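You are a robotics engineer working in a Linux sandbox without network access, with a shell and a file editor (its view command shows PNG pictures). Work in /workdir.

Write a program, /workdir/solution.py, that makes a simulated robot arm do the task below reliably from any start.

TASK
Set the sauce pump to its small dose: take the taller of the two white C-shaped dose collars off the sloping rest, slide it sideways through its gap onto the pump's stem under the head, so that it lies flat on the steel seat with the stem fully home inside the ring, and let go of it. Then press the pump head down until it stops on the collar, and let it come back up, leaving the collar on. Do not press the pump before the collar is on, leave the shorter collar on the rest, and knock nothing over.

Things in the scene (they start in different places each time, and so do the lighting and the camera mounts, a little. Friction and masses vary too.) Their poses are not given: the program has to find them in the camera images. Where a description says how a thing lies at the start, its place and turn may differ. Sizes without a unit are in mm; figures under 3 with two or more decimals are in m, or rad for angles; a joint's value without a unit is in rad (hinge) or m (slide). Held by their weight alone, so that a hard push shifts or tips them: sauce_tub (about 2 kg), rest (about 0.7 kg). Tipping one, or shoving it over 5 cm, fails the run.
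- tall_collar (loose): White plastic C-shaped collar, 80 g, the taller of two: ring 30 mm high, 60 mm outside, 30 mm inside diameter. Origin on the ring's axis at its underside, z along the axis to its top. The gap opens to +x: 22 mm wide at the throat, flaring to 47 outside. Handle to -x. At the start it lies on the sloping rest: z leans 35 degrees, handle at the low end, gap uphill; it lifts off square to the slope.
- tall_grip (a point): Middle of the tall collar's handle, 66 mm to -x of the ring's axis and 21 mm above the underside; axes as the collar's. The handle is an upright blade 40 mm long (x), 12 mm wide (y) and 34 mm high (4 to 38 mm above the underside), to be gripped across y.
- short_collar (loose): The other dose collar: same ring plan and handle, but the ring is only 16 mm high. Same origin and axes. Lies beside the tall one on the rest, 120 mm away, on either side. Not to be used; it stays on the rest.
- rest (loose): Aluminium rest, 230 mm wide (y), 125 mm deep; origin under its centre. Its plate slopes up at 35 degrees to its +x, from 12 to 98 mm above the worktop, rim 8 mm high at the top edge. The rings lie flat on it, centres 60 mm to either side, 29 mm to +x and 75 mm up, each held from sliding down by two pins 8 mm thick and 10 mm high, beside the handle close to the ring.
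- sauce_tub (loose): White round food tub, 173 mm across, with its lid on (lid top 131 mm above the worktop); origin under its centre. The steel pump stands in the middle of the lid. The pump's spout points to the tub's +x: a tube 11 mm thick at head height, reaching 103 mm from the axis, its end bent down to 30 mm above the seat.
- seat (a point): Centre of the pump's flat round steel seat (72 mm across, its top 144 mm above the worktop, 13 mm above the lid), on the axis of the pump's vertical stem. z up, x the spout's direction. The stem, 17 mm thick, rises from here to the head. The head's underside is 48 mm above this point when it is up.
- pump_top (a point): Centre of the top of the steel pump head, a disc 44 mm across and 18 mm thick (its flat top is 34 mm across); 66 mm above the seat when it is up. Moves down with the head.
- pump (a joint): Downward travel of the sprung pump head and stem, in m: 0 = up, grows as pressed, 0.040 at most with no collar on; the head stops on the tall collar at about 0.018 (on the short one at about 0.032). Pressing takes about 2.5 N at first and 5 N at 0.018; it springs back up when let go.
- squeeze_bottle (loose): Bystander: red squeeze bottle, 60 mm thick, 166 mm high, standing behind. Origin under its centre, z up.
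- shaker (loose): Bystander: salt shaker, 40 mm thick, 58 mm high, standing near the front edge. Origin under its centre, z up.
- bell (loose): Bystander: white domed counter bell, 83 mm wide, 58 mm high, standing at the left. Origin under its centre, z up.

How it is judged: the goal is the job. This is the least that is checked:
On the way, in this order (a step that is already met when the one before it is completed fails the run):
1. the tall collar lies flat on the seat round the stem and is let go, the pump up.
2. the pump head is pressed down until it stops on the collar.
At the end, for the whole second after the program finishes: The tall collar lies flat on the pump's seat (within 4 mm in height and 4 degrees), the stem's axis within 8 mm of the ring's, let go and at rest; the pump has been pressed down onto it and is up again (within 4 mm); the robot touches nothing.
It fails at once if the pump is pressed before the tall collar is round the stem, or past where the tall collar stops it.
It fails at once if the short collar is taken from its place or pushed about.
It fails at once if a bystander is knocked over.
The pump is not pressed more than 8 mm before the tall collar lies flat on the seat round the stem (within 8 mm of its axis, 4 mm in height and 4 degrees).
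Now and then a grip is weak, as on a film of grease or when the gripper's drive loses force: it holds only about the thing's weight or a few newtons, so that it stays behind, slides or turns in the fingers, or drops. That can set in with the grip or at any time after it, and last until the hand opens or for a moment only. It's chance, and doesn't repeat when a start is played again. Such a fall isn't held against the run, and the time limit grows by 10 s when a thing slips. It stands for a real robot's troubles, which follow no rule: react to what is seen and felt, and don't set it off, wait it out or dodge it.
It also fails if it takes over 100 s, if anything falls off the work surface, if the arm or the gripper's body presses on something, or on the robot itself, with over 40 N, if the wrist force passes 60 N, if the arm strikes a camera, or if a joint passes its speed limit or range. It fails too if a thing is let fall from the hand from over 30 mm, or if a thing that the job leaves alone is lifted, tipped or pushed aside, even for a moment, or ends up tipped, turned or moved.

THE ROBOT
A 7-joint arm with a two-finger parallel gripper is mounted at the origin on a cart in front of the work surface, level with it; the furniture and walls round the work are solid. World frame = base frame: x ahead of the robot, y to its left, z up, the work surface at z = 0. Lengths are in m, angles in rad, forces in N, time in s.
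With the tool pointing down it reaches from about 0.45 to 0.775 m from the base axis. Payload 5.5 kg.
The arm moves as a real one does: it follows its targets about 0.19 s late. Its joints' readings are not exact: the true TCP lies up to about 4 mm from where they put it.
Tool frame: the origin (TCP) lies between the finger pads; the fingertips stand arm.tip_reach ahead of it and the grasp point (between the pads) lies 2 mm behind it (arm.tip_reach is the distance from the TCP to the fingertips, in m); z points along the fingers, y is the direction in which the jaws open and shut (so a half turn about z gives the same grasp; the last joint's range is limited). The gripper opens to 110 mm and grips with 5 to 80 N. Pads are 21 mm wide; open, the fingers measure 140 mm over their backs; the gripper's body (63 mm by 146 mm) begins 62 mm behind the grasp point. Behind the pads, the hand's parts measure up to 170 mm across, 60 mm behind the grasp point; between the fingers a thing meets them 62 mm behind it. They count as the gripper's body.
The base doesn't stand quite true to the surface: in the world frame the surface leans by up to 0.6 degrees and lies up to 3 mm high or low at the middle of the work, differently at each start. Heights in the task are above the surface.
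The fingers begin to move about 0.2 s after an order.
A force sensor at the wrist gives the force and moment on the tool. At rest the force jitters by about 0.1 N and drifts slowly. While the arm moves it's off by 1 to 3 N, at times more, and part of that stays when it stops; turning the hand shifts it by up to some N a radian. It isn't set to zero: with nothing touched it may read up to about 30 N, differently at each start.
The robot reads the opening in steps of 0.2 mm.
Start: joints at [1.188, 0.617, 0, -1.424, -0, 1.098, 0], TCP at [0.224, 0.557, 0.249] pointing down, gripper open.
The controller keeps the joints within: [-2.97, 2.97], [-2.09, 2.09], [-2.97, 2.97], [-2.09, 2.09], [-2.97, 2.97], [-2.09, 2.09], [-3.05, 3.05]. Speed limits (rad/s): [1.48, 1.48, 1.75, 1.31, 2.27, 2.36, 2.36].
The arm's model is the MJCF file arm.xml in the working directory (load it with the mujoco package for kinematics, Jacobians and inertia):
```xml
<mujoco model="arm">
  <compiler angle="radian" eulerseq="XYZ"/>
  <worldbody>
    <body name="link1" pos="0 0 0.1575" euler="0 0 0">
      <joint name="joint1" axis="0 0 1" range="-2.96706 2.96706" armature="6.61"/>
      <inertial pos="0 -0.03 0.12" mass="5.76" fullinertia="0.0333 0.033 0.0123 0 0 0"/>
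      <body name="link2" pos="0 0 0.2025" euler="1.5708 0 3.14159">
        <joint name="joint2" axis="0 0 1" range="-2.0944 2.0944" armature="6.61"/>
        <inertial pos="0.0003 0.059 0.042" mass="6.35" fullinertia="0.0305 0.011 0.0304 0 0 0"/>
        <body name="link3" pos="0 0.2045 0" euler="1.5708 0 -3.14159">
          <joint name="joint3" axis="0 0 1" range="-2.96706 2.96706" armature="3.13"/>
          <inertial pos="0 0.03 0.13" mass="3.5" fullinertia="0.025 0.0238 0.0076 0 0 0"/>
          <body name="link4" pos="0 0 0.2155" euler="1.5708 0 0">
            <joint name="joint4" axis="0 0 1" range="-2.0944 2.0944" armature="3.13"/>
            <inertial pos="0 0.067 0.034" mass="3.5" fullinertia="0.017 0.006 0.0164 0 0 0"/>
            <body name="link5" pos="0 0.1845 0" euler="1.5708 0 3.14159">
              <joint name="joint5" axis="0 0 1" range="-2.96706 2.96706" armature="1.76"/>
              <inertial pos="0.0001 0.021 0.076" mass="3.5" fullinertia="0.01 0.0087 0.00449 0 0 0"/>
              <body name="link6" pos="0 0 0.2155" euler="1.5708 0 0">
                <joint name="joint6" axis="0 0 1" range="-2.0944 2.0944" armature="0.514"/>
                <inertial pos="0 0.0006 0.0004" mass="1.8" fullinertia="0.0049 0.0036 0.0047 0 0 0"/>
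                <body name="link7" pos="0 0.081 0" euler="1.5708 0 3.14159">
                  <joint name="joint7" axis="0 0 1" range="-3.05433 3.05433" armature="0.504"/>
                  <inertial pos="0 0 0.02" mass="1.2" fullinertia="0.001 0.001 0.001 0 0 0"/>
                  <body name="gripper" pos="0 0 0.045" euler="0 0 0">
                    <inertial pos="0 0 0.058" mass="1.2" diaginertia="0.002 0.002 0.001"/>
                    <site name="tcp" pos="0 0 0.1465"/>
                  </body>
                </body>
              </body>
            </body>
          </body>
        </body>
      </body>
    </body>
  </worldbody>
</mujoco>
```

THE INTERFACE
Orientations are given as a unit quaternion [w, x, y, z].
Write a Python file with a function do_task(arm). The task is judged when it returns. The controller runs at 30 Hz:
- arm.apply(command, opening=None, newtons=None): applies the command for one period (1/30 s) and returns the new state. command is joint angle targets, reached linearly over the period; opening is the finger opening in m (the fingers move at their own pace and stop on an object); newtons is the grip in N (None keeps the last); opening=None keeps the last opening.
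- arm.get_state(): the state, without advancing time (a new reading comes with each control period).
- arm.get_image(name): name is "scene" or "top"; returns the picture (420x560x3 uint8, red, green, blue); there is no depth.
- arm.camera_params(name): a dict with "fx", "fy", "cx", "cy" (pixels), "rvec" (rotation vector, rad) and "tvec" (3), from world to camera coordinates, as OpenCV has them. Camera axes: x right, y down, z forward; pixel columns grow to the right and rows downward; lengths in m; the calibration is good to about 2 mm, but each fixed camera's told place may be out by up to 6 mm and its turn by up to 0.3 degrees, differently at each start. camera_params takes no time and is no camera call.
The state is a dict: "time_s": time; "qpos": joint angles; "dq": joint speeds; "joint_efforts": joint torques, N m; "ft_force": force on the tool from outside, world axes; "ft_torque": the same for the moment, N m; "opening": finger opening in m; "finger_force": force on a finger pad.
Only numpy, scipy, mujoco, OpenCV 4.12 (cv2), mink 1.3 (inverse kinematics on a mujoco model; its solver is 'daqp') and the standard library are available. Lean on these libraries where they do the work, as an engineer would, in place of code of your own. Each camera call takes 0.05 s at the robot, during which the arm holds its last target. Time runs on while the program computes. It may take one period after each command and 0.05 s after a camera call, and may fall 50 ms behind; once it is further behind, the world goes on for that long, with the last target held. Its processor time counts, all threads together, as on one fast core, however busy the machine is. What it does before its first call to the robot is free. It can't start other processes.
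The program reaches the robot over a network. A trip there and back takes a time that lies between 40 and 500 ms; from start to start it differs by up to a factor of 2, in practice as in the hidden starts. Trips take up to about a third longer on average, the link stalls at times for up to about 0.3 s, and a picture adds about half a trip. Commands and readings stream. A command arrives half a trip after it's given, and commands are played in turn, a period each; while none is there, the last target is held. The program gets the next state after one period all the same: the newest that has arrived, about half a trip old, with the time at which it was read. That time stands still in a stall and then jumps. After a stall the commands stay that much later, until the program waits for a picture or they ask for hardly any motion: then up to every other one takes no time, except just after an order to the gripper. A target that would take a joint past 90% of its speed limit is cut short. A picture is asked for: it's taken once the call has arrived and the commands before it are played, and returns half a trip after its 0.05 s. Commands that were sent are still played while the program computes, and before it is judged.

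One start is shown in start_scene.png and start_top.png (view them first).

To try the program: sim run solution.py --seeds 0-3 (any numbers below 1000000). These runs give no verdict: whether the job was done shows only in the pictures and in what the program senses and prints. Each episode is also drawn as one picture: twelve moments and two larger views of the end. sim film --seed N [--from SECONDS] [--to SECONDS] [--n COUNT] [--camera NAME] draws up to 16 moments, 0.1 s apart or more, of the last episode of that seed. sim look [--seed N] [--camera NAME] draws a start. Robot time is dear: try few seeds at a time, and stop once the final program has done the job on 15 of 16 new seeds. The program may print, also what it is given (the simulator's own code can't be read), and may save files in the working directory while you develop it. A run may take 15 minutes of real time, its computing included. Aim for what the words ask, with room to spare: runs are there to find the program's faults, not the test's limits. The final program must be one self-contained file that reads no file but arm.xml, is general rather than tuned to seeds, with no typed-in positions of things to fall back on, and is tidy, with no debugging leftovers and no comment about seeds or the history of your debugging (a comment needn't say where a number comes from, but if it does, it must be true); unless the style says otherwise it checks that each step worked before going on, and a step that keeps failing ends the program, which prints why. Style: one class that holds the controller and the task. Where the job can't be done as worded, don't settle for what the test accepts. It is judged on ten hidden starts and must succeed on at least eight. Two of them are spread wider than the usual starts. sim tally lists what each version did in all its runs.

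View /workdir/start_scene.png

View /workdir/start_top.png

```bash
cd /workdir; ls -la; cat arm.xml | head -5; sim --help; nproc; python -V
```

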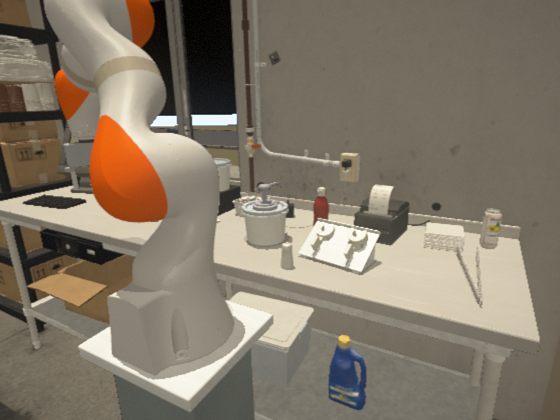

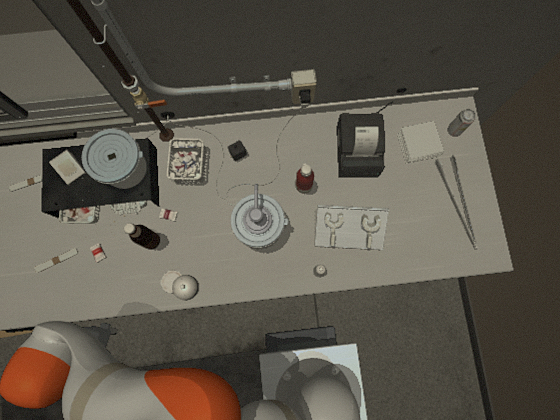

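```text
total 740
drwxr-xr-x  3 agent agent   4096 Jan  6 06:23 .
drwxr-xr-x 23 root  root    4096 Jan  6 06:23 ..
-rw-r--r--  1 agent agent   2241 Jan  1  1970 arm.xml
drwxr-xr-x  2 agent agent   4096 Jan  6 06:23 pics
-rw-r--r--  1 agent agent 328076 Jan  1  1970 start_scene.png
-rw-r--r--  1 agent agent 409594 Jan  1  1970 start_top.png
<mujoco model="arm">
  <compiler angle="radian" eulerseq="XYZ"/>
  <worldbody>
    <body name="link1" pos="0 0 0.1575" euler="0 0 0">
      <joint name="joint1" axis="0 0 1" range="-2.96706 2.96706" armature="6.61"/>
usage: sim [-h] {run,look,film,tally} ...

positional arguments:
  {run,look,film,tally}

options:
  -h, --help            show this help message and exit
4
Python 3.13.15
```

```bash
cd /workdir; ls pics; for c in run look film tally; do sim $c --help; done; python -c "
import cv2
for n,(x,y) in dict(scene=(220,160),top=(210,160)).items():
    im=cv2.imread(f'start_{n}.png'); print(im.shape)
    cv2.imwrite(f'/tmp/z_{n}.png',cv2.resize(im[y:y+130,x:x+190],None,fx=7,fy=7,interpolation=cv2.INTER_CUBIC))
"; pip list 2>/dev/null
```

View /tmp/z_scene.png

View /tmp/z_top.png

```text
usage: sim run [-h] [--seeds SEEDS] [--film] program

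positional arguments:
  program

options:
  -h, --help     show this help message and exit
  --seeds SEEDS
  --film
usage: sim look [-h] [--seed SEED] [--camera CAMERA]

options:
  -h, --help       show this help message and exit
  --seed SEED
  --camera CAMERA
usage: sim film [-h] [--seed SEED] [--from START] [--to STOP] [--n N]
                [--camera CAMERA]

options:
  -h, --help       show this help message and exit
  --seed SEED
  --from START
  --to STOP
  --n N
  --camera CAMERA
usage: sim tally [-h] [program]

positional arguments:
  program

options:
  -h, --help  show this help message and exit
(420, 560, 3)
(420, 560, 3)
```

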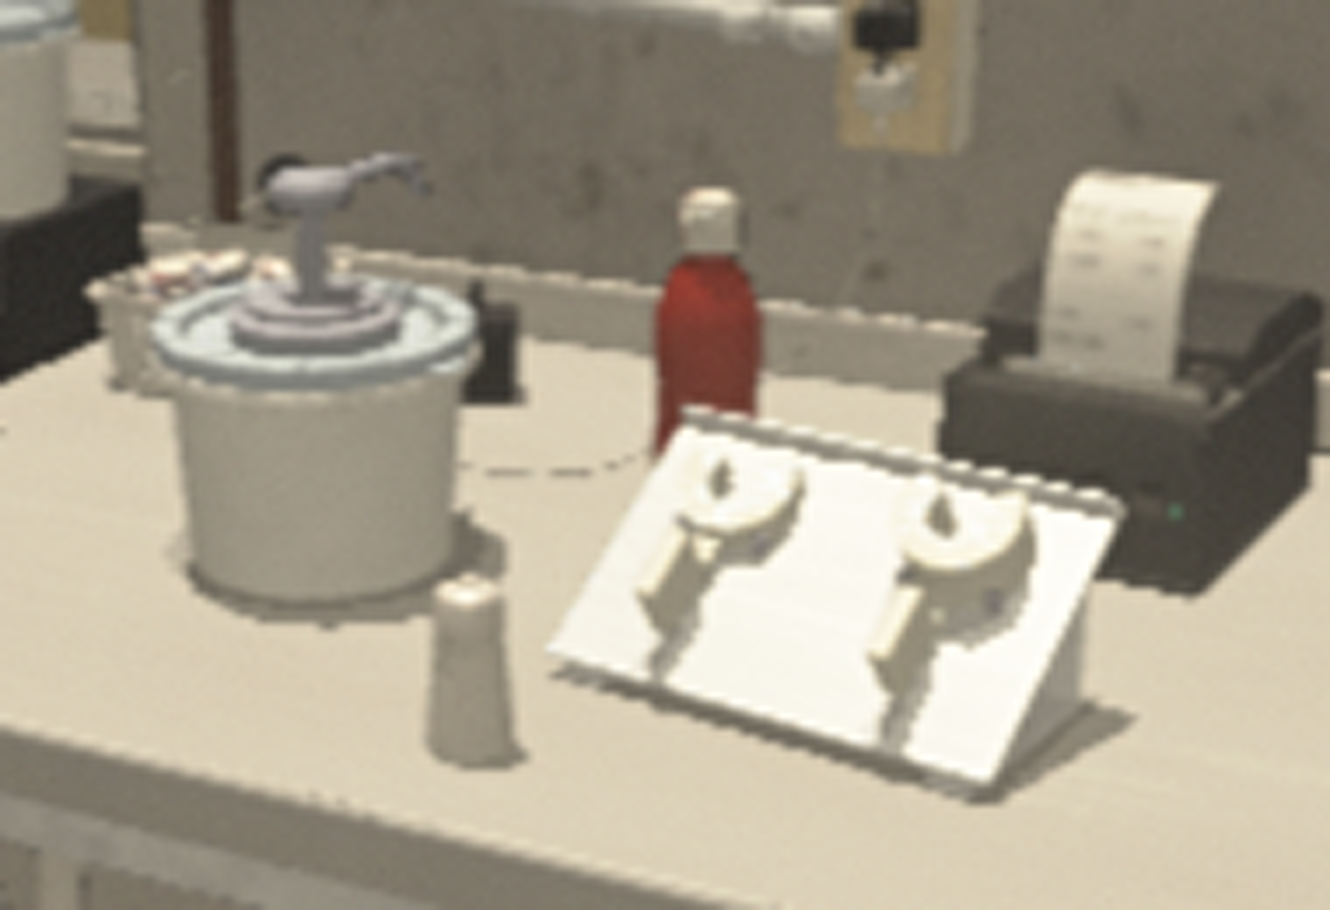

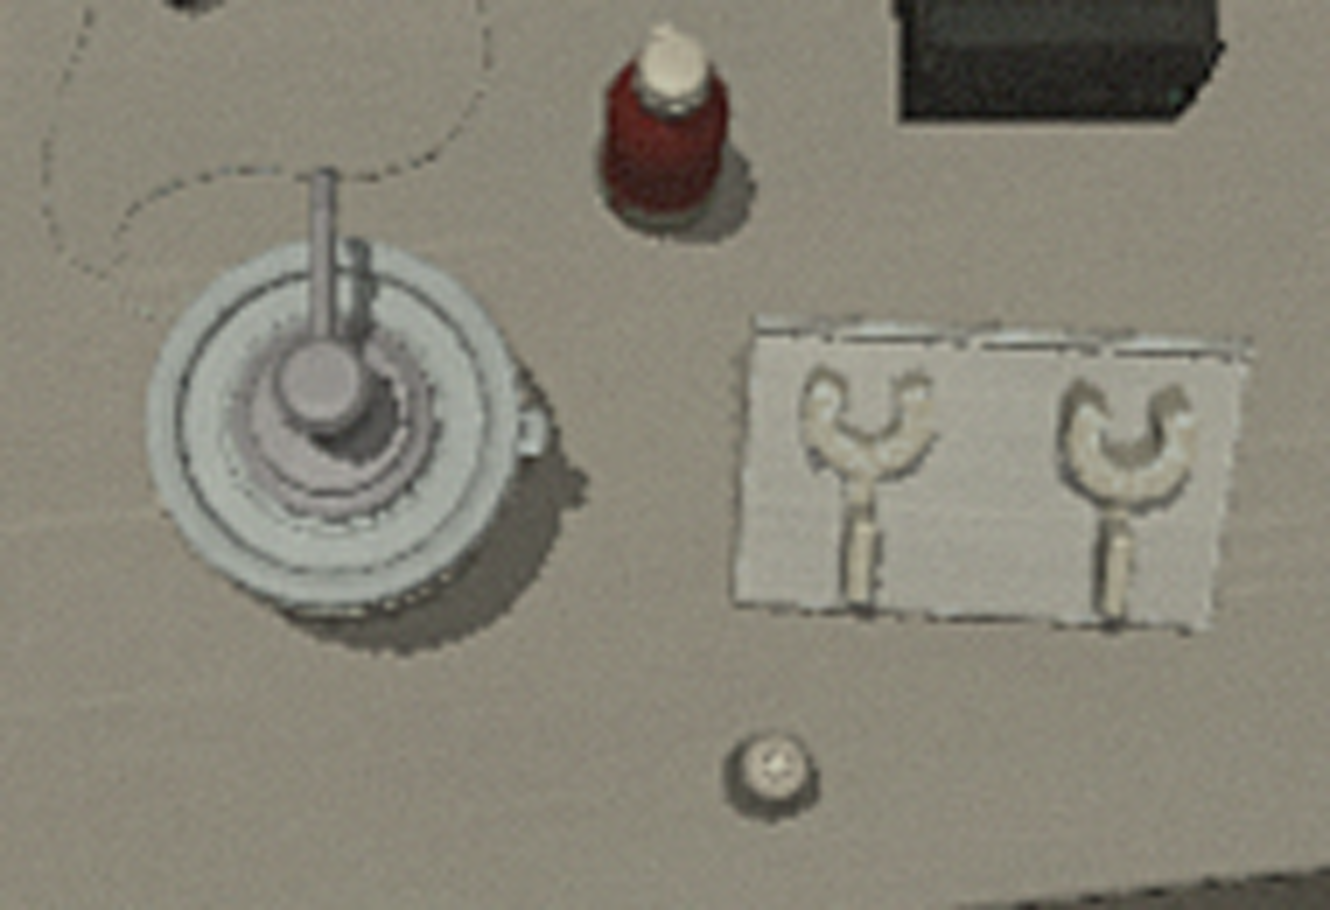

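```bash
cd /workdir; mkdir -p data dev; cat > dev/capture.py <<'E'
import numpy as np, pickle, os, time
def do_task(arm):
    s=arm.get_state(); print(s, arm.tip_reach, [a for a in dir(arm) if not a.startswith('_')])
    d={'state':s}
    for n in ('scene','top'):
        d[n]=[arm.get_image(n) for _ in range(3)]; d[n+'_p']=arm.camera_params(n); print(d[n+'_p'], arm.get_state()['time_s'])
    key=abs(hash(str(d['top_p'])))%10**6
    pickle.dump(d,open(f'data/cap_{time.time():.3f}_{key}.pkl','wb'))
E
time sim run dev/capture.py --seeds 0-3; ls data pics
```

```text
seed 0: ran (5.33 s)
  peaks (forces smoothed over 0.04 s; joint_speed as a share of its limit): {'wrist_N': 0.05, 'joint_speed': 0.0}
  printed:
    {'time_s': 0.0, 'qpos': array([ 1.18799576e+00,  6.17297861e-01,  8.06817149e-06, -1.42439785e+00,
           -4.30957010e-08,  1.09828924e+00,  7.90350549e-06]), 'dq': array([-1.19910958e-03, -4.77314067e-04, -1.16151657e-03, -4.32724940e-04,
            6.14976574e-04,  1.17012398e-03,  6.86038579e-05]), 'joint_efforts': array([-1.49336772e-01, -6.03358047e+01, -5.71178781e-01,  2.45792685e+01,
           -6.52887897e-01,  4.40313243e-02,  4.90149628e-03]), 'ft_force': array([ 2.63702981,  4.97316694, -8.32398119]), 'ft_torque': array([ 0.21897839, -0.02753351,  0.05119833]), 'finger_force': 0.0, 'opening': 0.110528} 0.011 ['PlanningError', 'apply', 'camera_params', 'get_image', 'get_state', 'tip_reach']
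    {'fx': 361.09576738929763, 'fy': 361.09576738929763, 'cx': 282.98777171409085, 'cy': 206.67482792585668, 'rvec': array([ 1.64515866, -0.99022756,  0.6907865 ]), 'tvec': array([-0.24195011,  0.28474286,  0.8353441 ])} 1.8417
    {'fx': 426.619645277819, 'fy': 426.619645277819, 'cx': 284.8207794429684, 'cy': 210.20431053767786, 'rvec': array([ 2.10290706, -2.1130125 ,  0.2197213 ]), 'tvec': array([0.06068383, 0.58838646, 1.33543183])} 3.775
seed 1: ran (5.11 s)
  peaks (forces smoothed over 0.04 s; joint_speed as a share of its limit): {'wrist_N': 0.04, 'joint_speed': 0.0}
  printed:
    {'time_s': 0.0, 'qpos': array([ 1.18800105e+00,  6.17302591e-01,  9.52988833e-07, -1.42440303e+00,
            1.41977519e-06,  1.09830246e+00, -2.15238821e-06]), 'dq': array([-1.05771935e-03, -4.96076008e-05,  1.38013271e-03,  1.28485258e-03,
            5.19441056e-04,  1.05759427e-03,  6.11096039e-04]), 'joint_efforts': array([-4.67480144e-01, -6.00351714e+01, -7.18059871e-01,  2.47236392e+01,
           -6.67120932e-01,  1.68466191e-02,  4.92627554e-03]), 'ft_force': array([ 0.71428432, -4.80894457, -2.14828257]), 'ft_torque': array([ 0.00722969, -0.03316565,  0.06138257]), 'finger_force': 0.0, 'opening': 0.110528} 0.011 ['PlanningError', 'apply', 'camera_params', 'get_image', 'get_state', 'tip_reach']
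    {'fx': 361.09576738929763, 'fy': 361.09576738929763, 'cx': 282.98777171409085, 'cy': 206.67482792585668, 'rvec': array([ 1.67181314, -0.97300523,  0.70647387]), 'tvec': array([-0.24168104,  0.28852581,  0.81473614])} 1.6583
    {'fx': 426.619645277819, 'fy': 426.619645277819, 'cx': 284.8207794429684, 'cy': 210.20431053767786, 'rvec': array([ 2.11024292, -2.14987553,  0.19735607]), 'tvec': array([0.05124872, 0.55423697, 1.34723146])} 3.6333
seed 2: ran (5.38 s)
  peaks (forces smoothed over 0.04 s; joint_speed as a share of its limit): {'wrist_N': 0.03, 'joint_speed': 0.0}
  printed:
    {'time_s': 0.0, 'qpos': array([ 1.18800772e+00,  6.17302641e-01,  4.15280605e-06, -1.42439845e+00,
           -4.08797261e-06,  1.09830650e+00,  1.29032464e-06]), 'dq': array([ 0.00077353,  0.00040519,  0.00076107, -0.00106328,  0.00046579,
            0.00058152,  0.00013619]), 'joint_efforts': array([-7.47808103e-02, -6.04022403e+01, -5.42561253e-01,  2.45447346e+01,
           -6.47418558e-01,  5.17054107e-02, -8.68823651e-04]), 'ft_force': array([-0.19801506, -1.77669825, -7.1614802 ]), 'ft_torque': array([-0.0360902 , -0.09474008,  0.02327945]), 'finger_force': 0.0, 'opening': 0.110528} 0.011 ['PlanningError', 'apply', 'camera_params', 'get_image', 'get_state', 'tip_reach']
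    {'fx': 361.09576738929763, 'fy': 361.09576738929763, 'cx': 282.98777171409085, 'cy': 206.67482792585668, 'rvec': array([ 1.66860734, -0.96703054,  0.71394829]), 'tvec': array([-0.251167  ,  0.27370883,  0.84183098])} 1.8333
    {'fx': 426.619645277819, 'fy': 426.619645277819, 'cx': 284.8207794429684, 'cy': 210.20431053767786, 'rvec': array([ 2.07855615, -2.1333956 ,  0.20725488]), 'tvec': array([0.06099029, 0.5707794 , 1.360633  ])} 3.8417
seed 3: ran (5.95 s)
  peaks (forces smoothed over 0.04 s; joint_speed as a share of its limit): {'wrist_N': 0.03, 'joint_speed': 0.0}
  printed:
    {'time_s': 0.0, 'qpos': array([ 1.18800273e+00,  6.17301703e-01, -8.26214020e-07, -1.42439903e+00,
            8.13987884e-06,  1.09829979e+00,  2.83754685e-06]), 'dq': array([ 0.00025027,  0.00074776, -0.00047061, -0.0005289 ,  0.00043961,
           -0.00050656, -0.00016124]), 'joint_efforts': array([ 4.81054594e-01, -6.03736334e+01, -2.69649424e-01,  2.45519804e+01,
           -6.19800118e-01,  5.22538301e-02,  6.03381193e-03]), 'ft_force': array([2.36799974, 0.04004044, 0.3179467 ]), 'ft_torque': array([-0.00383088, -0.03162747,  0.01178531]), 'finger_force': 0.0, 'opening': 0.110528} 0.011 ['PlanningError', 'apply', 'camera_params', 'get_image', 'get_state', 'tip_reach']
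    {'fx': 361.09576738929763, 'fy': 361.09576738929763, 'cx': 282.98777171409085, 'cy': 206.67482792585668, 'rvec': array([ 1.68270705, -0.9240509 ,  0.73061858]), 'tvec': array([-0.241138  ,  0.27422861,  0.82979324])} 2.0667
    {'fx': 426.619645277819, 'fy': 426.619645277819, 'cx': 284.8207794429684, 'cy': 210.20431053767786, 'rvec': array([ 2.09693523, -2.12447948,  0.20896517]), 'tvec': array([0.05345065, 0.56743315, 1.35360294])} 4.425
4 run
data:
cap_1799216677.568_263274.pkl
cap_1799216678.336_211041.pkl
cap_1799216678.653_682716.pkl
cap_1799216679.456_872161.pkl

pics:

real	0m24.250s
user	0m0.054s
sys	0m0.041s
```

```bash
cd /workdir; sed -i 's/range(3)/range(2)/; s/; print(s,.*//; s/; print(d\[n.*//' dev/capture.py; sim run dev/capture.py --seeds 4-19 | grep -v peaks| head -40; ls pics; cat > dev/mont.py <<'E'
import pickle,glob,cv2,numpy as np
fs=sorted(glob.glob('data/cap_*'))
for n,(x,y,w,h) in dict(scene=(190,150,240,150),top=(180,140,260,170)).items():
    t=[cv2.resize(pickle.load(open(f,'rb'))[n][0][y:y+h,x:x+w,::-1],None,fx=2,fy=2,interpolation=cv2.INTER_CUBIC) for f in fs]
    cv2.imwrite(f'/tmp/m_{n}.png',np.vstack([np.hstack(t[i:i+4]) for i in range(0,20,4)]))
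for f in fs[:6]:
    d=pickle.load(open(f,'rb'))
    for n in ('scene','top'):
        p=d[n+'_p'];R=cv2.Rodrigues(p['rvec'])[0];print(n,-R.T@p['tvec'], (d[n][0].astype(float)-d[n][1]).std())
E
python dev/mont.py
```

View /tmp/m_top.png

View /tmp/m_scene.png

```text
seed 4: ran (4.14 s)
seed 5: ran (3.62 s)
seed 6: ran (3.51 s)
seed 7: ran (3.89 s)
seed 8: ran (4.08 s)
seed 9: ran (3.94 s)
seed 10: ran (3.69 s)
seed 11: ran (3.6 s)
seed 12: ran (5.06 s)
seed 13: ran (3.58 s)
seed 14: ran (4.8 s)
seed 15: ran (4.96 s)
seed 16: ran (4.11 s)
seed 17: ran (4.23 s)
seed 18: ran (3.69 s)
seed 19: ran (4.83 s)
16 run
scene [-0.50346629 -0.58116064  0.50542536] 1.6386622742697825
top [0.27814069 0.03267788 1.44996586] 4.027420917408749
scene [-0.47750564 -0.55866766  0.51510256] 1.6371912906251564
top [0.3062057  0.05104602 1.42424367] 4.1054178063966456
scene [-0.49781846 -0.58014065  0.50302259] 1.5730442691692699
top [0.29489243 0.05300096 1.42950645] 3.895245051537914
scene [-0.4980642  -0.56741969  0.50186916] 1.6680184556847941
top [0.28161332 0.03815996 1.44094276] 4.01729519819781
scene [-0.49091147 -0.55398305  0.49909878] 1.650561111202228
top [0.27130055 0.03621172 1.44801231] 4.415949897350725
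scene [-0.4763686  -0.55038782  0.53774248] 1.633016517553854
top [0.28916001 0.02740893 1.45408413] 4.362364473920239
```

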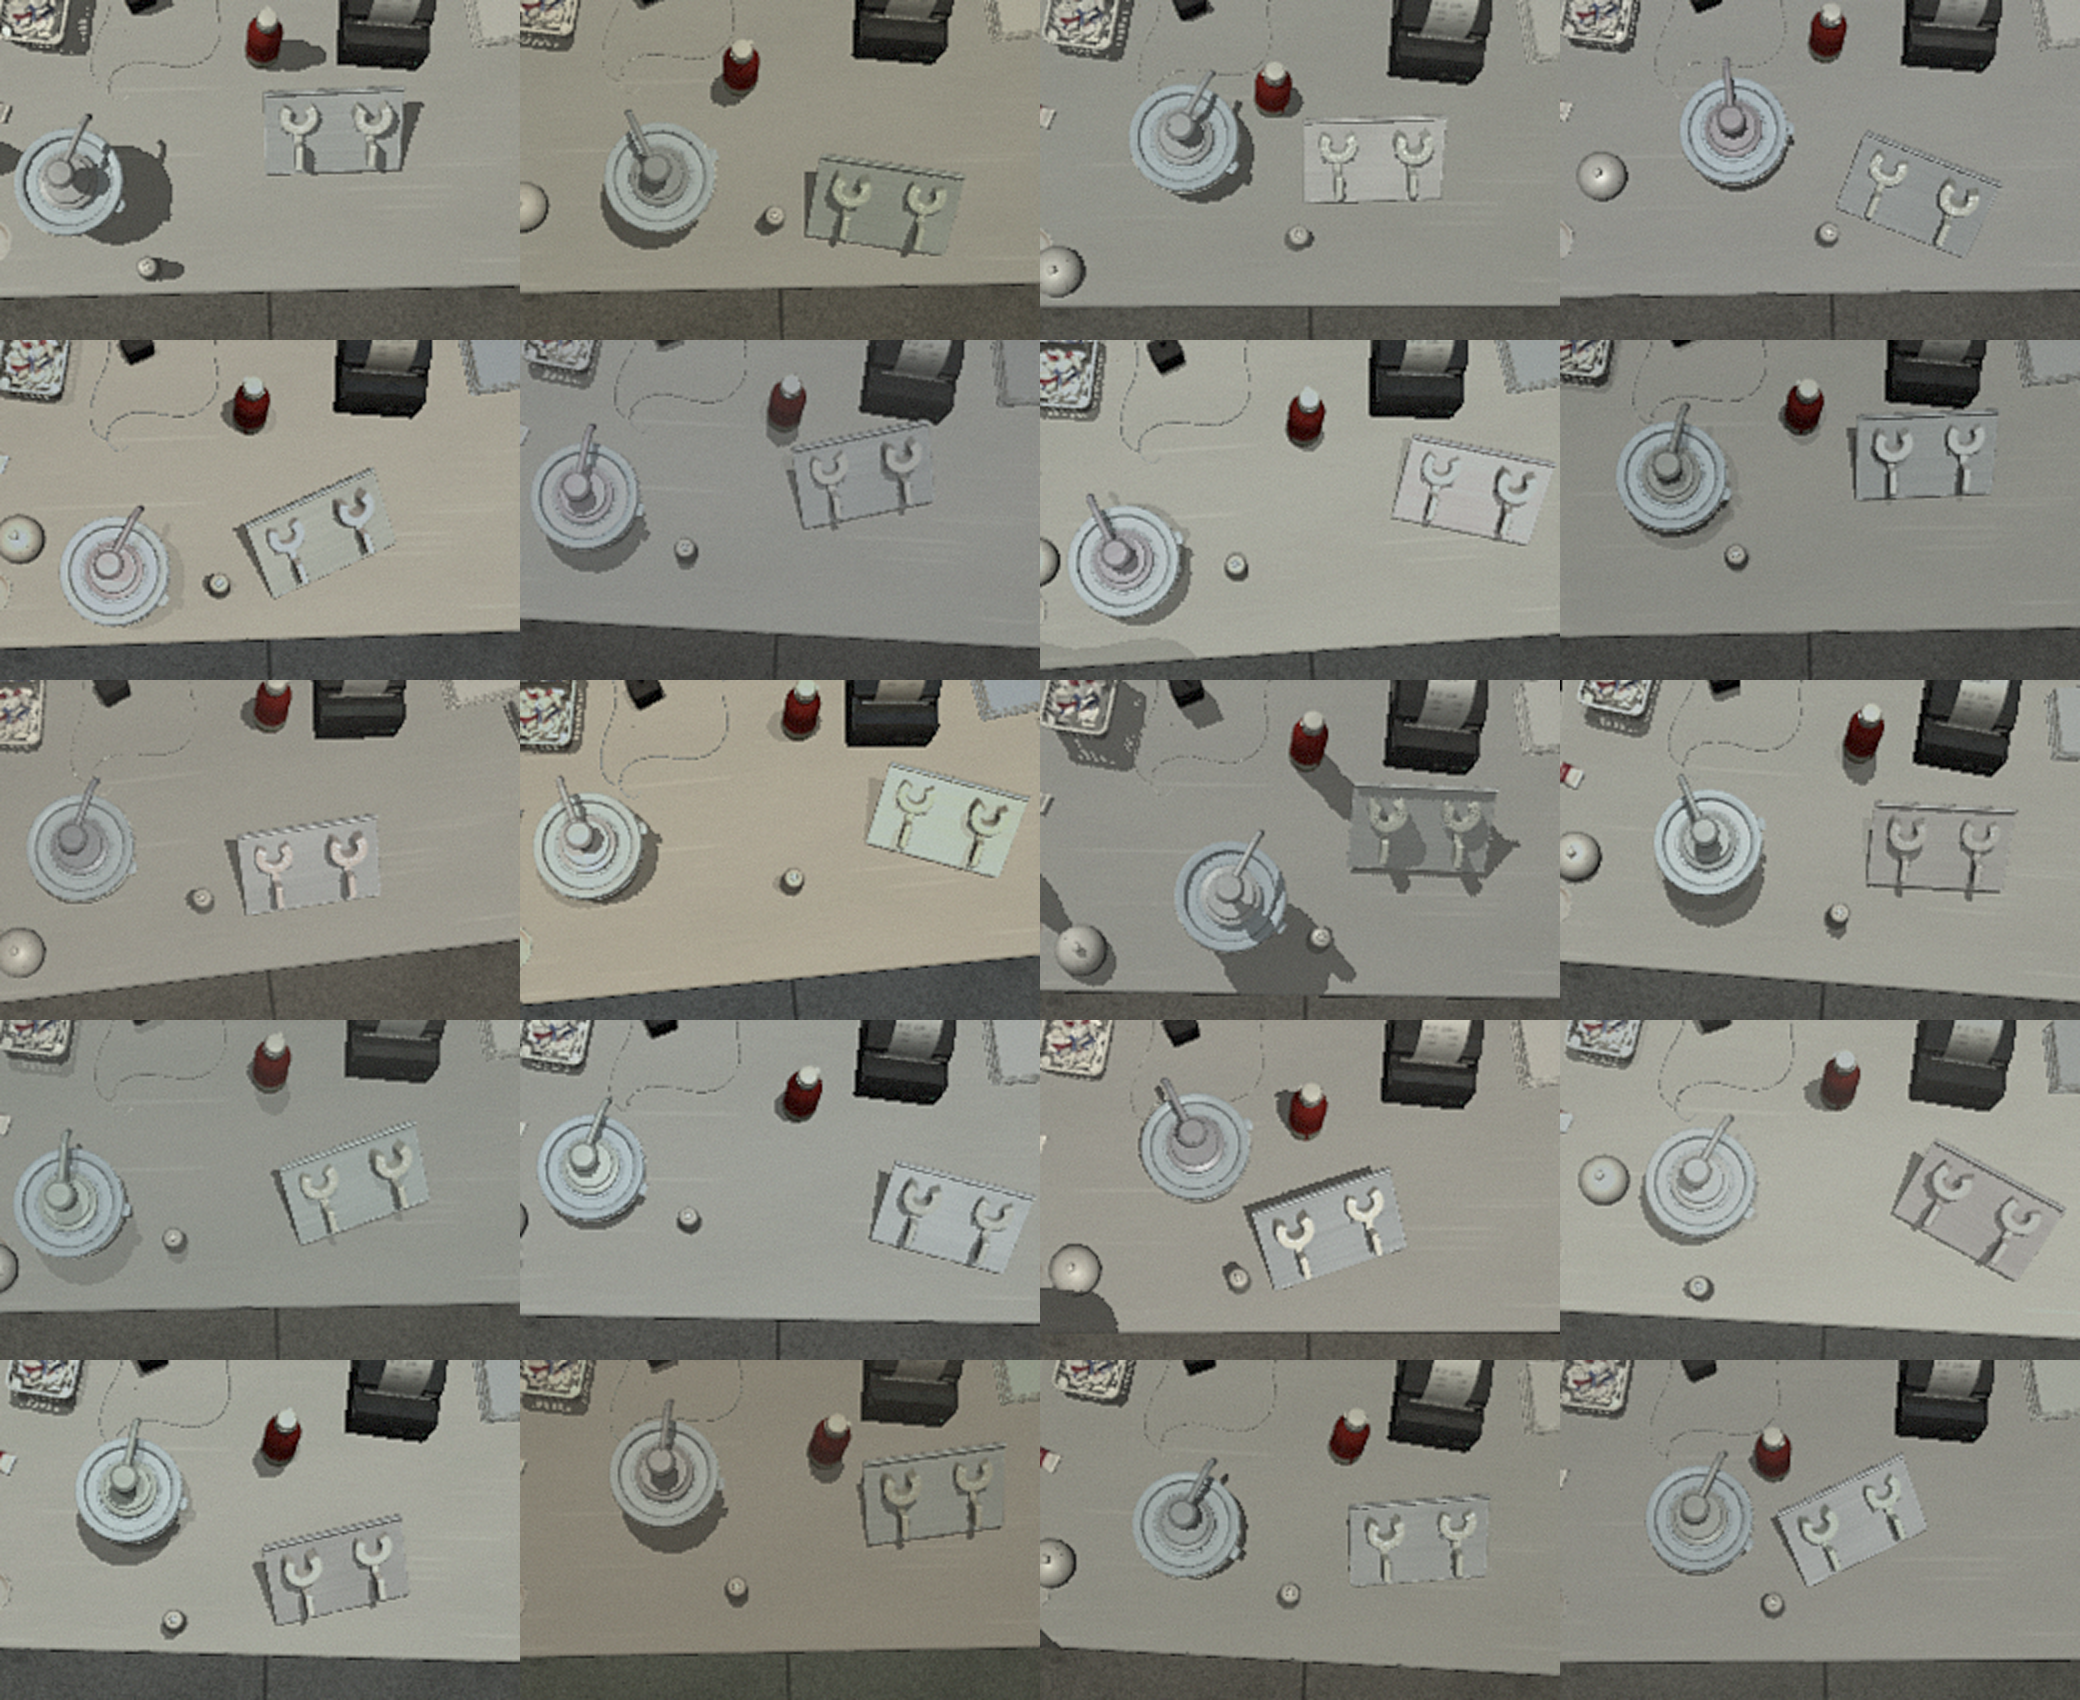

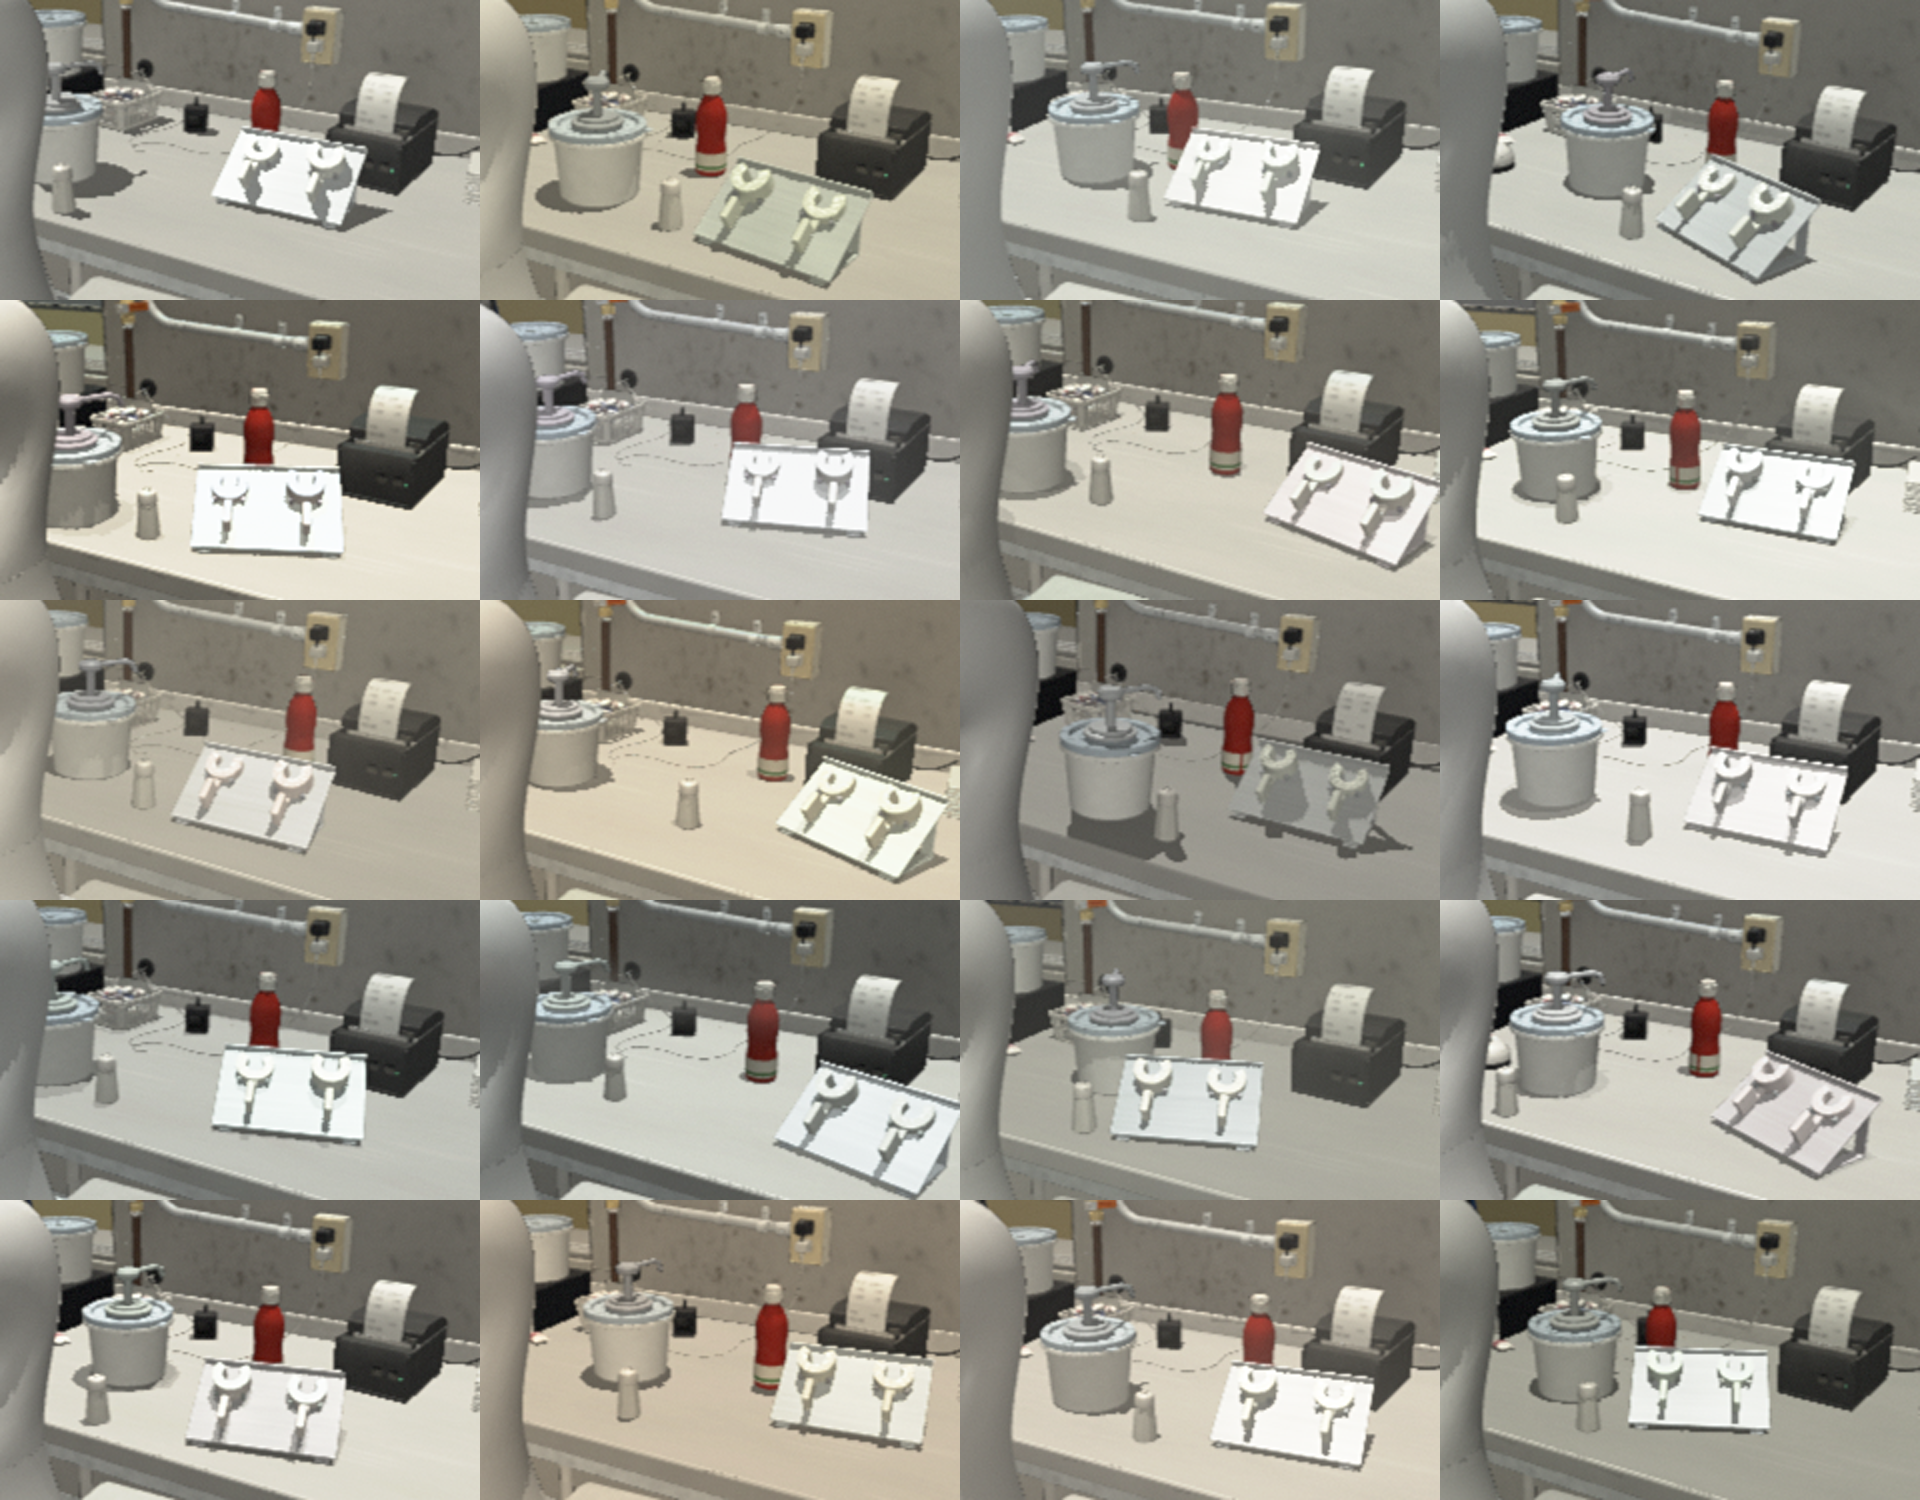

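```bash
cd /workdir; sim look --seed 3; sim look --seed 3 --camera xx; sim film --seed 3 --n 2; ls -la pics . | head -40; python -c "
import mujoco
m=mujoco.MjModel.from_xml_path('arm.xml'); print(mujoco.__version__)
import scipy; print(scipy.__version__)"
```

```text
picture: /workdir/pics/look_1.png
picture: /workdir/pics/part_0_3.png
.:
total 748
drwxr-xr-x  5 agent agent   4096 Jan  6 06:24 .
drwxr-xr-x 23 root  root    4096 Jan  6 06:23 ..
-rw-r--r--  1 agent agent   2241 Jan  1  1970 arm.xml
drwxr-xr-x  2 agent agent   4096 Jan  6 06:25 data
drwxr-xr-x  2 agent agent   4096 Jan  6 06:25 dev
drwxr-xr-x  2 agent agent   4096 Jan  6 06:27 pics
-rw-r--r--  1 agent agent 328076 Jan  1  1970 start_scene.png
-rw-r--r--  1 agent agent 409594 Jan  1  1970 start_top.png

pics:
total 600
drwxr-xr-x 2 agent agent   4096 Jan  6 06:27 .
drwxr-xr-x 5 agent agent   4096 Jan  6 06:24 ..
-rw-r--r-- 1 agent agent 336129 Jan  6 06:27 look_1.png
-rw-r--r-- 1 agent agent 263825 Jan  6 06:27 part_0_3.png
3.10.0
1.16.1
refused: cameras: scene, top
```

View /workdir/pics/look_1.png

View /workdir/pics/part_0_3.png

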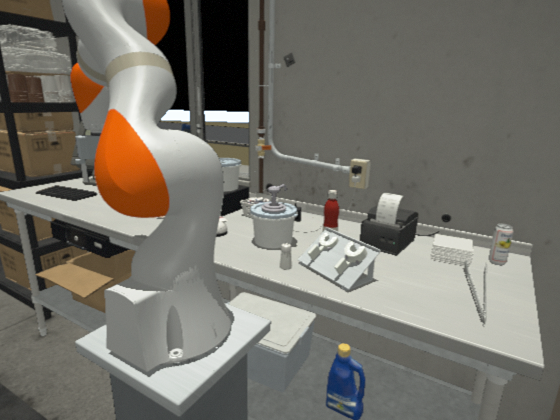

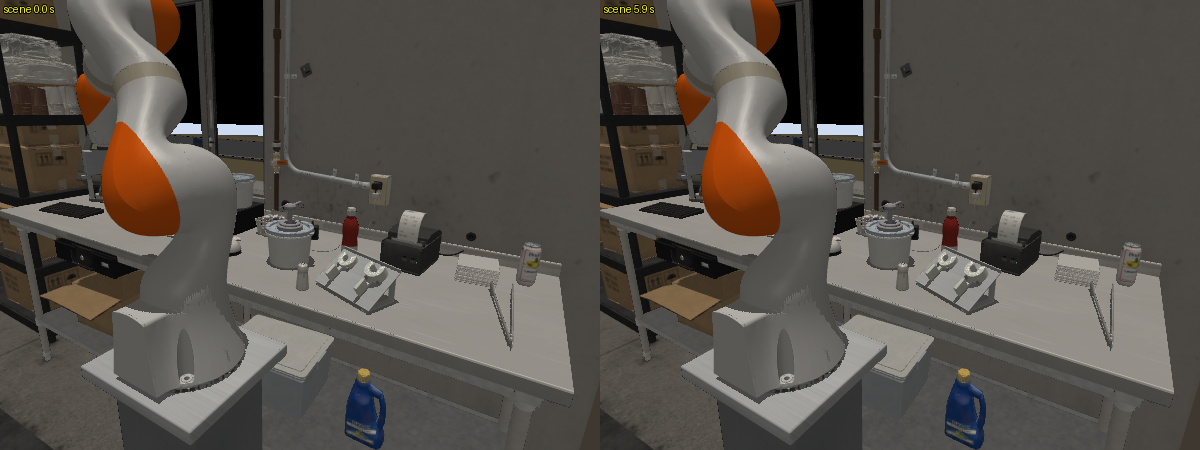

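```bash
cd /workdir; cat > dev/v0.py <<'E'
import numpy as np, cv2, pickle, glob, time
from scipy.spatial.transform import Rotation as Rot
from scipy.optimize import minimize
from scipy.ndimage import map_coordinates
def pose(p=(0,0,0),r=(0,0,0)):
    T=np.eye(4);T[:3,:3]=cv2.Rodrigues(np.array(r,float))[0];T[:3,3]=p;return T
def tr(T,P): return P@T[:3,:3].T+T[:3,3]
class View:
    def __init__(s,im,p):
        s.im=im; s.T=pose(p['tvec'],p['rvec']); s.f=np.array([p['fx'],p['fy']]); s.c=np.array([p['cx'],p['cy']]); s.eye=np.linalg.inv(s.T)[:3,3]
        g=cv2.GaussianBlur(im.astype(np.float32),(0,0),0.6)
        gx=cv2.Sobel(g,-1,1,0,scale=1/8);gy=cv2.Sobel(g,-1,0,1,scale=1/8)
        xx,yy,xy=(gx*gx).mean(2),(gy*gy).mean(2),(gx*gy).mean(2)
        m=xx+yy
        s.F=np.dstack([xx-yy,2*xy])/((np.sqrt(m)+4)*np.sqrt(m+1e-6))[...,None]
    def proj(s,P):
        Q=tr(s.T,P);return Q[:,:2]/Q[:,2:]*s.f+s.c
    def back(s,uv,z):
        d=s.T[:3,:3].T@np.r_[(uv-s.c)/s.f,1];return s.eye+d*(z-s.eye[2])/d[2]
    def pd(s,T,E):
        a=s.proj(tr(T,E[0]));b=s.proj(tr(T,E[1]));d=b-a;L=np.linalg.norm(d,axis=1)+1e-9;d/=L[:,None]
        return (a+b)/2,np.c_[d[:,1]**2-d[:,0]**2,-2*d[:,0]*d[:,1]]*L[:,None],L
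    def score(s,T,E):
        m,w,L=s.pd(T,E)
        return sum((map_coordinates(s.F[...,k],m.T[::-1],order=1)*w[:,k]).sum() for k in (0,1))/L.sum()
def line(pts,close=False,step=.003):
    pts=np.array(pts,float)
    if close: pts=np.vstack([pts,pts[:1]])
    o=[]
    for a,b in zip(pts[:-1],pts[1:]):
        q=np.linspace(a,b,int(np.ceil(np.linalg.norm(b-a)/step))+1);o.append(np.stack([q[:-1],q[1:]]))
    return np.concatenate(o,1)
def arc(r,z,a0=0,a1=2*np.pi):
    a=np.linspace(a0,a1,int(r*(a1-a0)/.003)+2);return np.c_[r*np.cos(a),r*np.sin(a),z+0*a]
S=pose((0,0,.055),(0,-np.radians(35),0))
def mv(T,E): return np.stack([tr(T,E[0]),tr(T,E[1])])
def collar(h): return np.concatenate([line(arc(.03,h,.9,2*np.pi-.9)),line(arc(.015,h,.85,2*np.pi-.85)),line([(-.086,.006,.038),(-.046,.006,.038),(-.046,-.006,.038),(-.086,-.006,.038)],True)],1)
plate=mv(S,line([(-.075,-.115,0),(.075,-.115,0),(.075,.115,0),(-.075,.115,0)],True))
def rest(side): return np.concatenate([plate,mv(S@pose((.035,.06*side,0)),collar(.03)),mv(S@pose((.035,-.06*side,0)),collar(.016))],1)
tub=np.concatenate([line(arc(.0865,.131)),line(arc(.036,.144)),line(arc(.022,.205))],1)
def search(v,E,yaws,z):
    best=(-1,)
    for a in yaws:
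        T=pose((.6,0,0),(0,0,a));m,w,L=v.pd(T,E);o=v.proj(np.array([[.6,0,z]]))[0]
        K=np.zeros((101,101,2),np.float32);ij=np.round(m-o+50).astype(int);np.add.at(K,(ij[:,1],ij[:,0]),w/L.sum())
        K=cv2.GaussianBlur(K,(0,0),.8)
        r=cv2.matchTemplate(v.F,K,cv2.TM_CCORR);r[:90]=0;r[:,:110]=0;r[250:]=0
        _,mx,_,l=cv2.minMaxLoc(r)
        if mx>best[0]: best=(mx,*v.back(np.array(l)+50.,z)[:2],a)
    return best
def P3(x): return pose((x[0],x[1],0),(0,0,x[2]))
def fit(v,E,x0):
    sc=np.array([.001,.001,.01]);x0=np.array(x0)
    r=minimize(lambda x:-v.score(P3(x0+x*sc),E),np.zeros(3),method='Nelder-Mead',options=dict(initial_simplex=np.vstack([np.zeros(3),np.eye(3)*3]),xatol=.05,fatol=1e-4))
    return x0+r.x*sc,-r.fun
if __name__=='__main__':
    out=[]
    for f in sorted(glob.glob('data/cap_*')):
        d=pickle.load(open(f,'rb'));v={n:View(np.mean(d[n],0),d[n+'_p']) for n in('top','scene')}
        b=search(v['top'],rest(1),np.radians(np.arange(-60,61,4)),.06)
        R={(n,s):fit(v[n],rest(s),b[1:]) for n in v for s in(1,-1)}
        t=search(v['top'],tub,[0],.131);tt=fit(v['top'],tub,t[1:])
        s=1 if R['top',1][1]>R['top',-1][1] else -1
        print(np.round(R['top',s][0],3),np.round((R['scene',s][0]-R['top',s][0])*1000),np.round([r[1] for r in R.values()],3),np.round(tt[0][:2],3),round(tt[1],2))
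        out.append((f,s,R['top',s][0],R['scene',s][0],tt[0]))
    pickle.dump(out,open('data/v0.pkl','wb'))
E
python dev/v0.py
```

```text
[ 0.586 -0.159  0.006] [-14.   1.  -5.] [0.51  0.548 0.426 0.536] [0.502 0.271] 0.46
[ 0.44  -0.203 -0.17 ] [ 10. -10.   2.] [0.484 0.472 0.607 0.476] [0.486 0.147] 0.43
[ 0.56  -0.144  0.034] [  1.  -1. -11.] [0.434 0.505 0.499 0.526] [0.585 0.162] 0.47
[ 0.477 -0.194 -0.392] [-12.   6. -19.] [0.381 0.453 0.47  0.629] [0.569 0.104] 0.52
[ 0.482 -0.141  0.38 ] [ 3.  1. -8.] [0.416 0.464 0.465 0.536] [0.434 0.197] 0.45
[ 0.593 -0.188  0.271] [12. 12.  2.] [0.353 0.402 0.479 0.542] [0.516 0.267] 0.45
[ 0.554 -0.326 -0.278] [-8.  4. 16.] [0.403 0.492 0.549 0.558] [0.468 0.243] 0.45
[ 0.608 -0.237  0.036] [-16.  -4.   4.] [0.523 0.453 0.479 0.377] [0.564 0.178] 0.46
[ 0.478 -0.132  0.024] [16.  4. 22.] [0.341 0.414 0.5   0.606] [0.54  0.235] 0.45
[ 0.552 -0.324 -0.359] [10.  6. 15.] [0.478 0.509 0.56  0.575] [0.549 0.265] 0.51
[ 0.577 -0.229 -0.031] [ 1. -3. -1.] [0.45  0.426 0.493 0.402] [0.455 0.079] 0.42
[ 0.555 -0.214  0.017] [  8.  -5. -11.] [0.412 0.434 0.516 0.413] [0.526 0.157] 0.5
[ 0.52  -0.183  0.316] [ 1.  1. -5.] [0.379 0.51  0.5   0.595] [0.488 0.274] 0.44
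[ 0.483 -0.325 -0.244] [ -3.  -5. -23.] [0.44  0.416 0.533 0.545] [0.553 0.264] 0.48
[ 0.479 -0.079  0.327] [ 5.  2. 17.] [0.619 0.52  0.678 0.561] [0.599 0.143] 0.5
[ 0.509 -0.28  -0.47 ] [-10. -15.  -5.] [0.583 0.556 0.565 0.403] [0.524 0.162] 0.47
[ 0.459 -0.166  0.253] [8. 9. 3.] [0.46  0.362 0.636 0.497] [0.567 0.178] 0.47
[ 0.557 -0.284  0.116] [13.  3.  3.] [0.426 0.363 0.552 0.438] [0.59  0.151] 0.48
[ 0.527 -0.222  0.129] [ -2. -10.  22.] [0.415 0.38  0.575 0.499] [0.522 0.159] 0.44
[ 0.551 -0.093  0.458] [-20.  -9. -10.] [0.524 0.444 0.596 0.503] [0.543 0.163] 0.41
```

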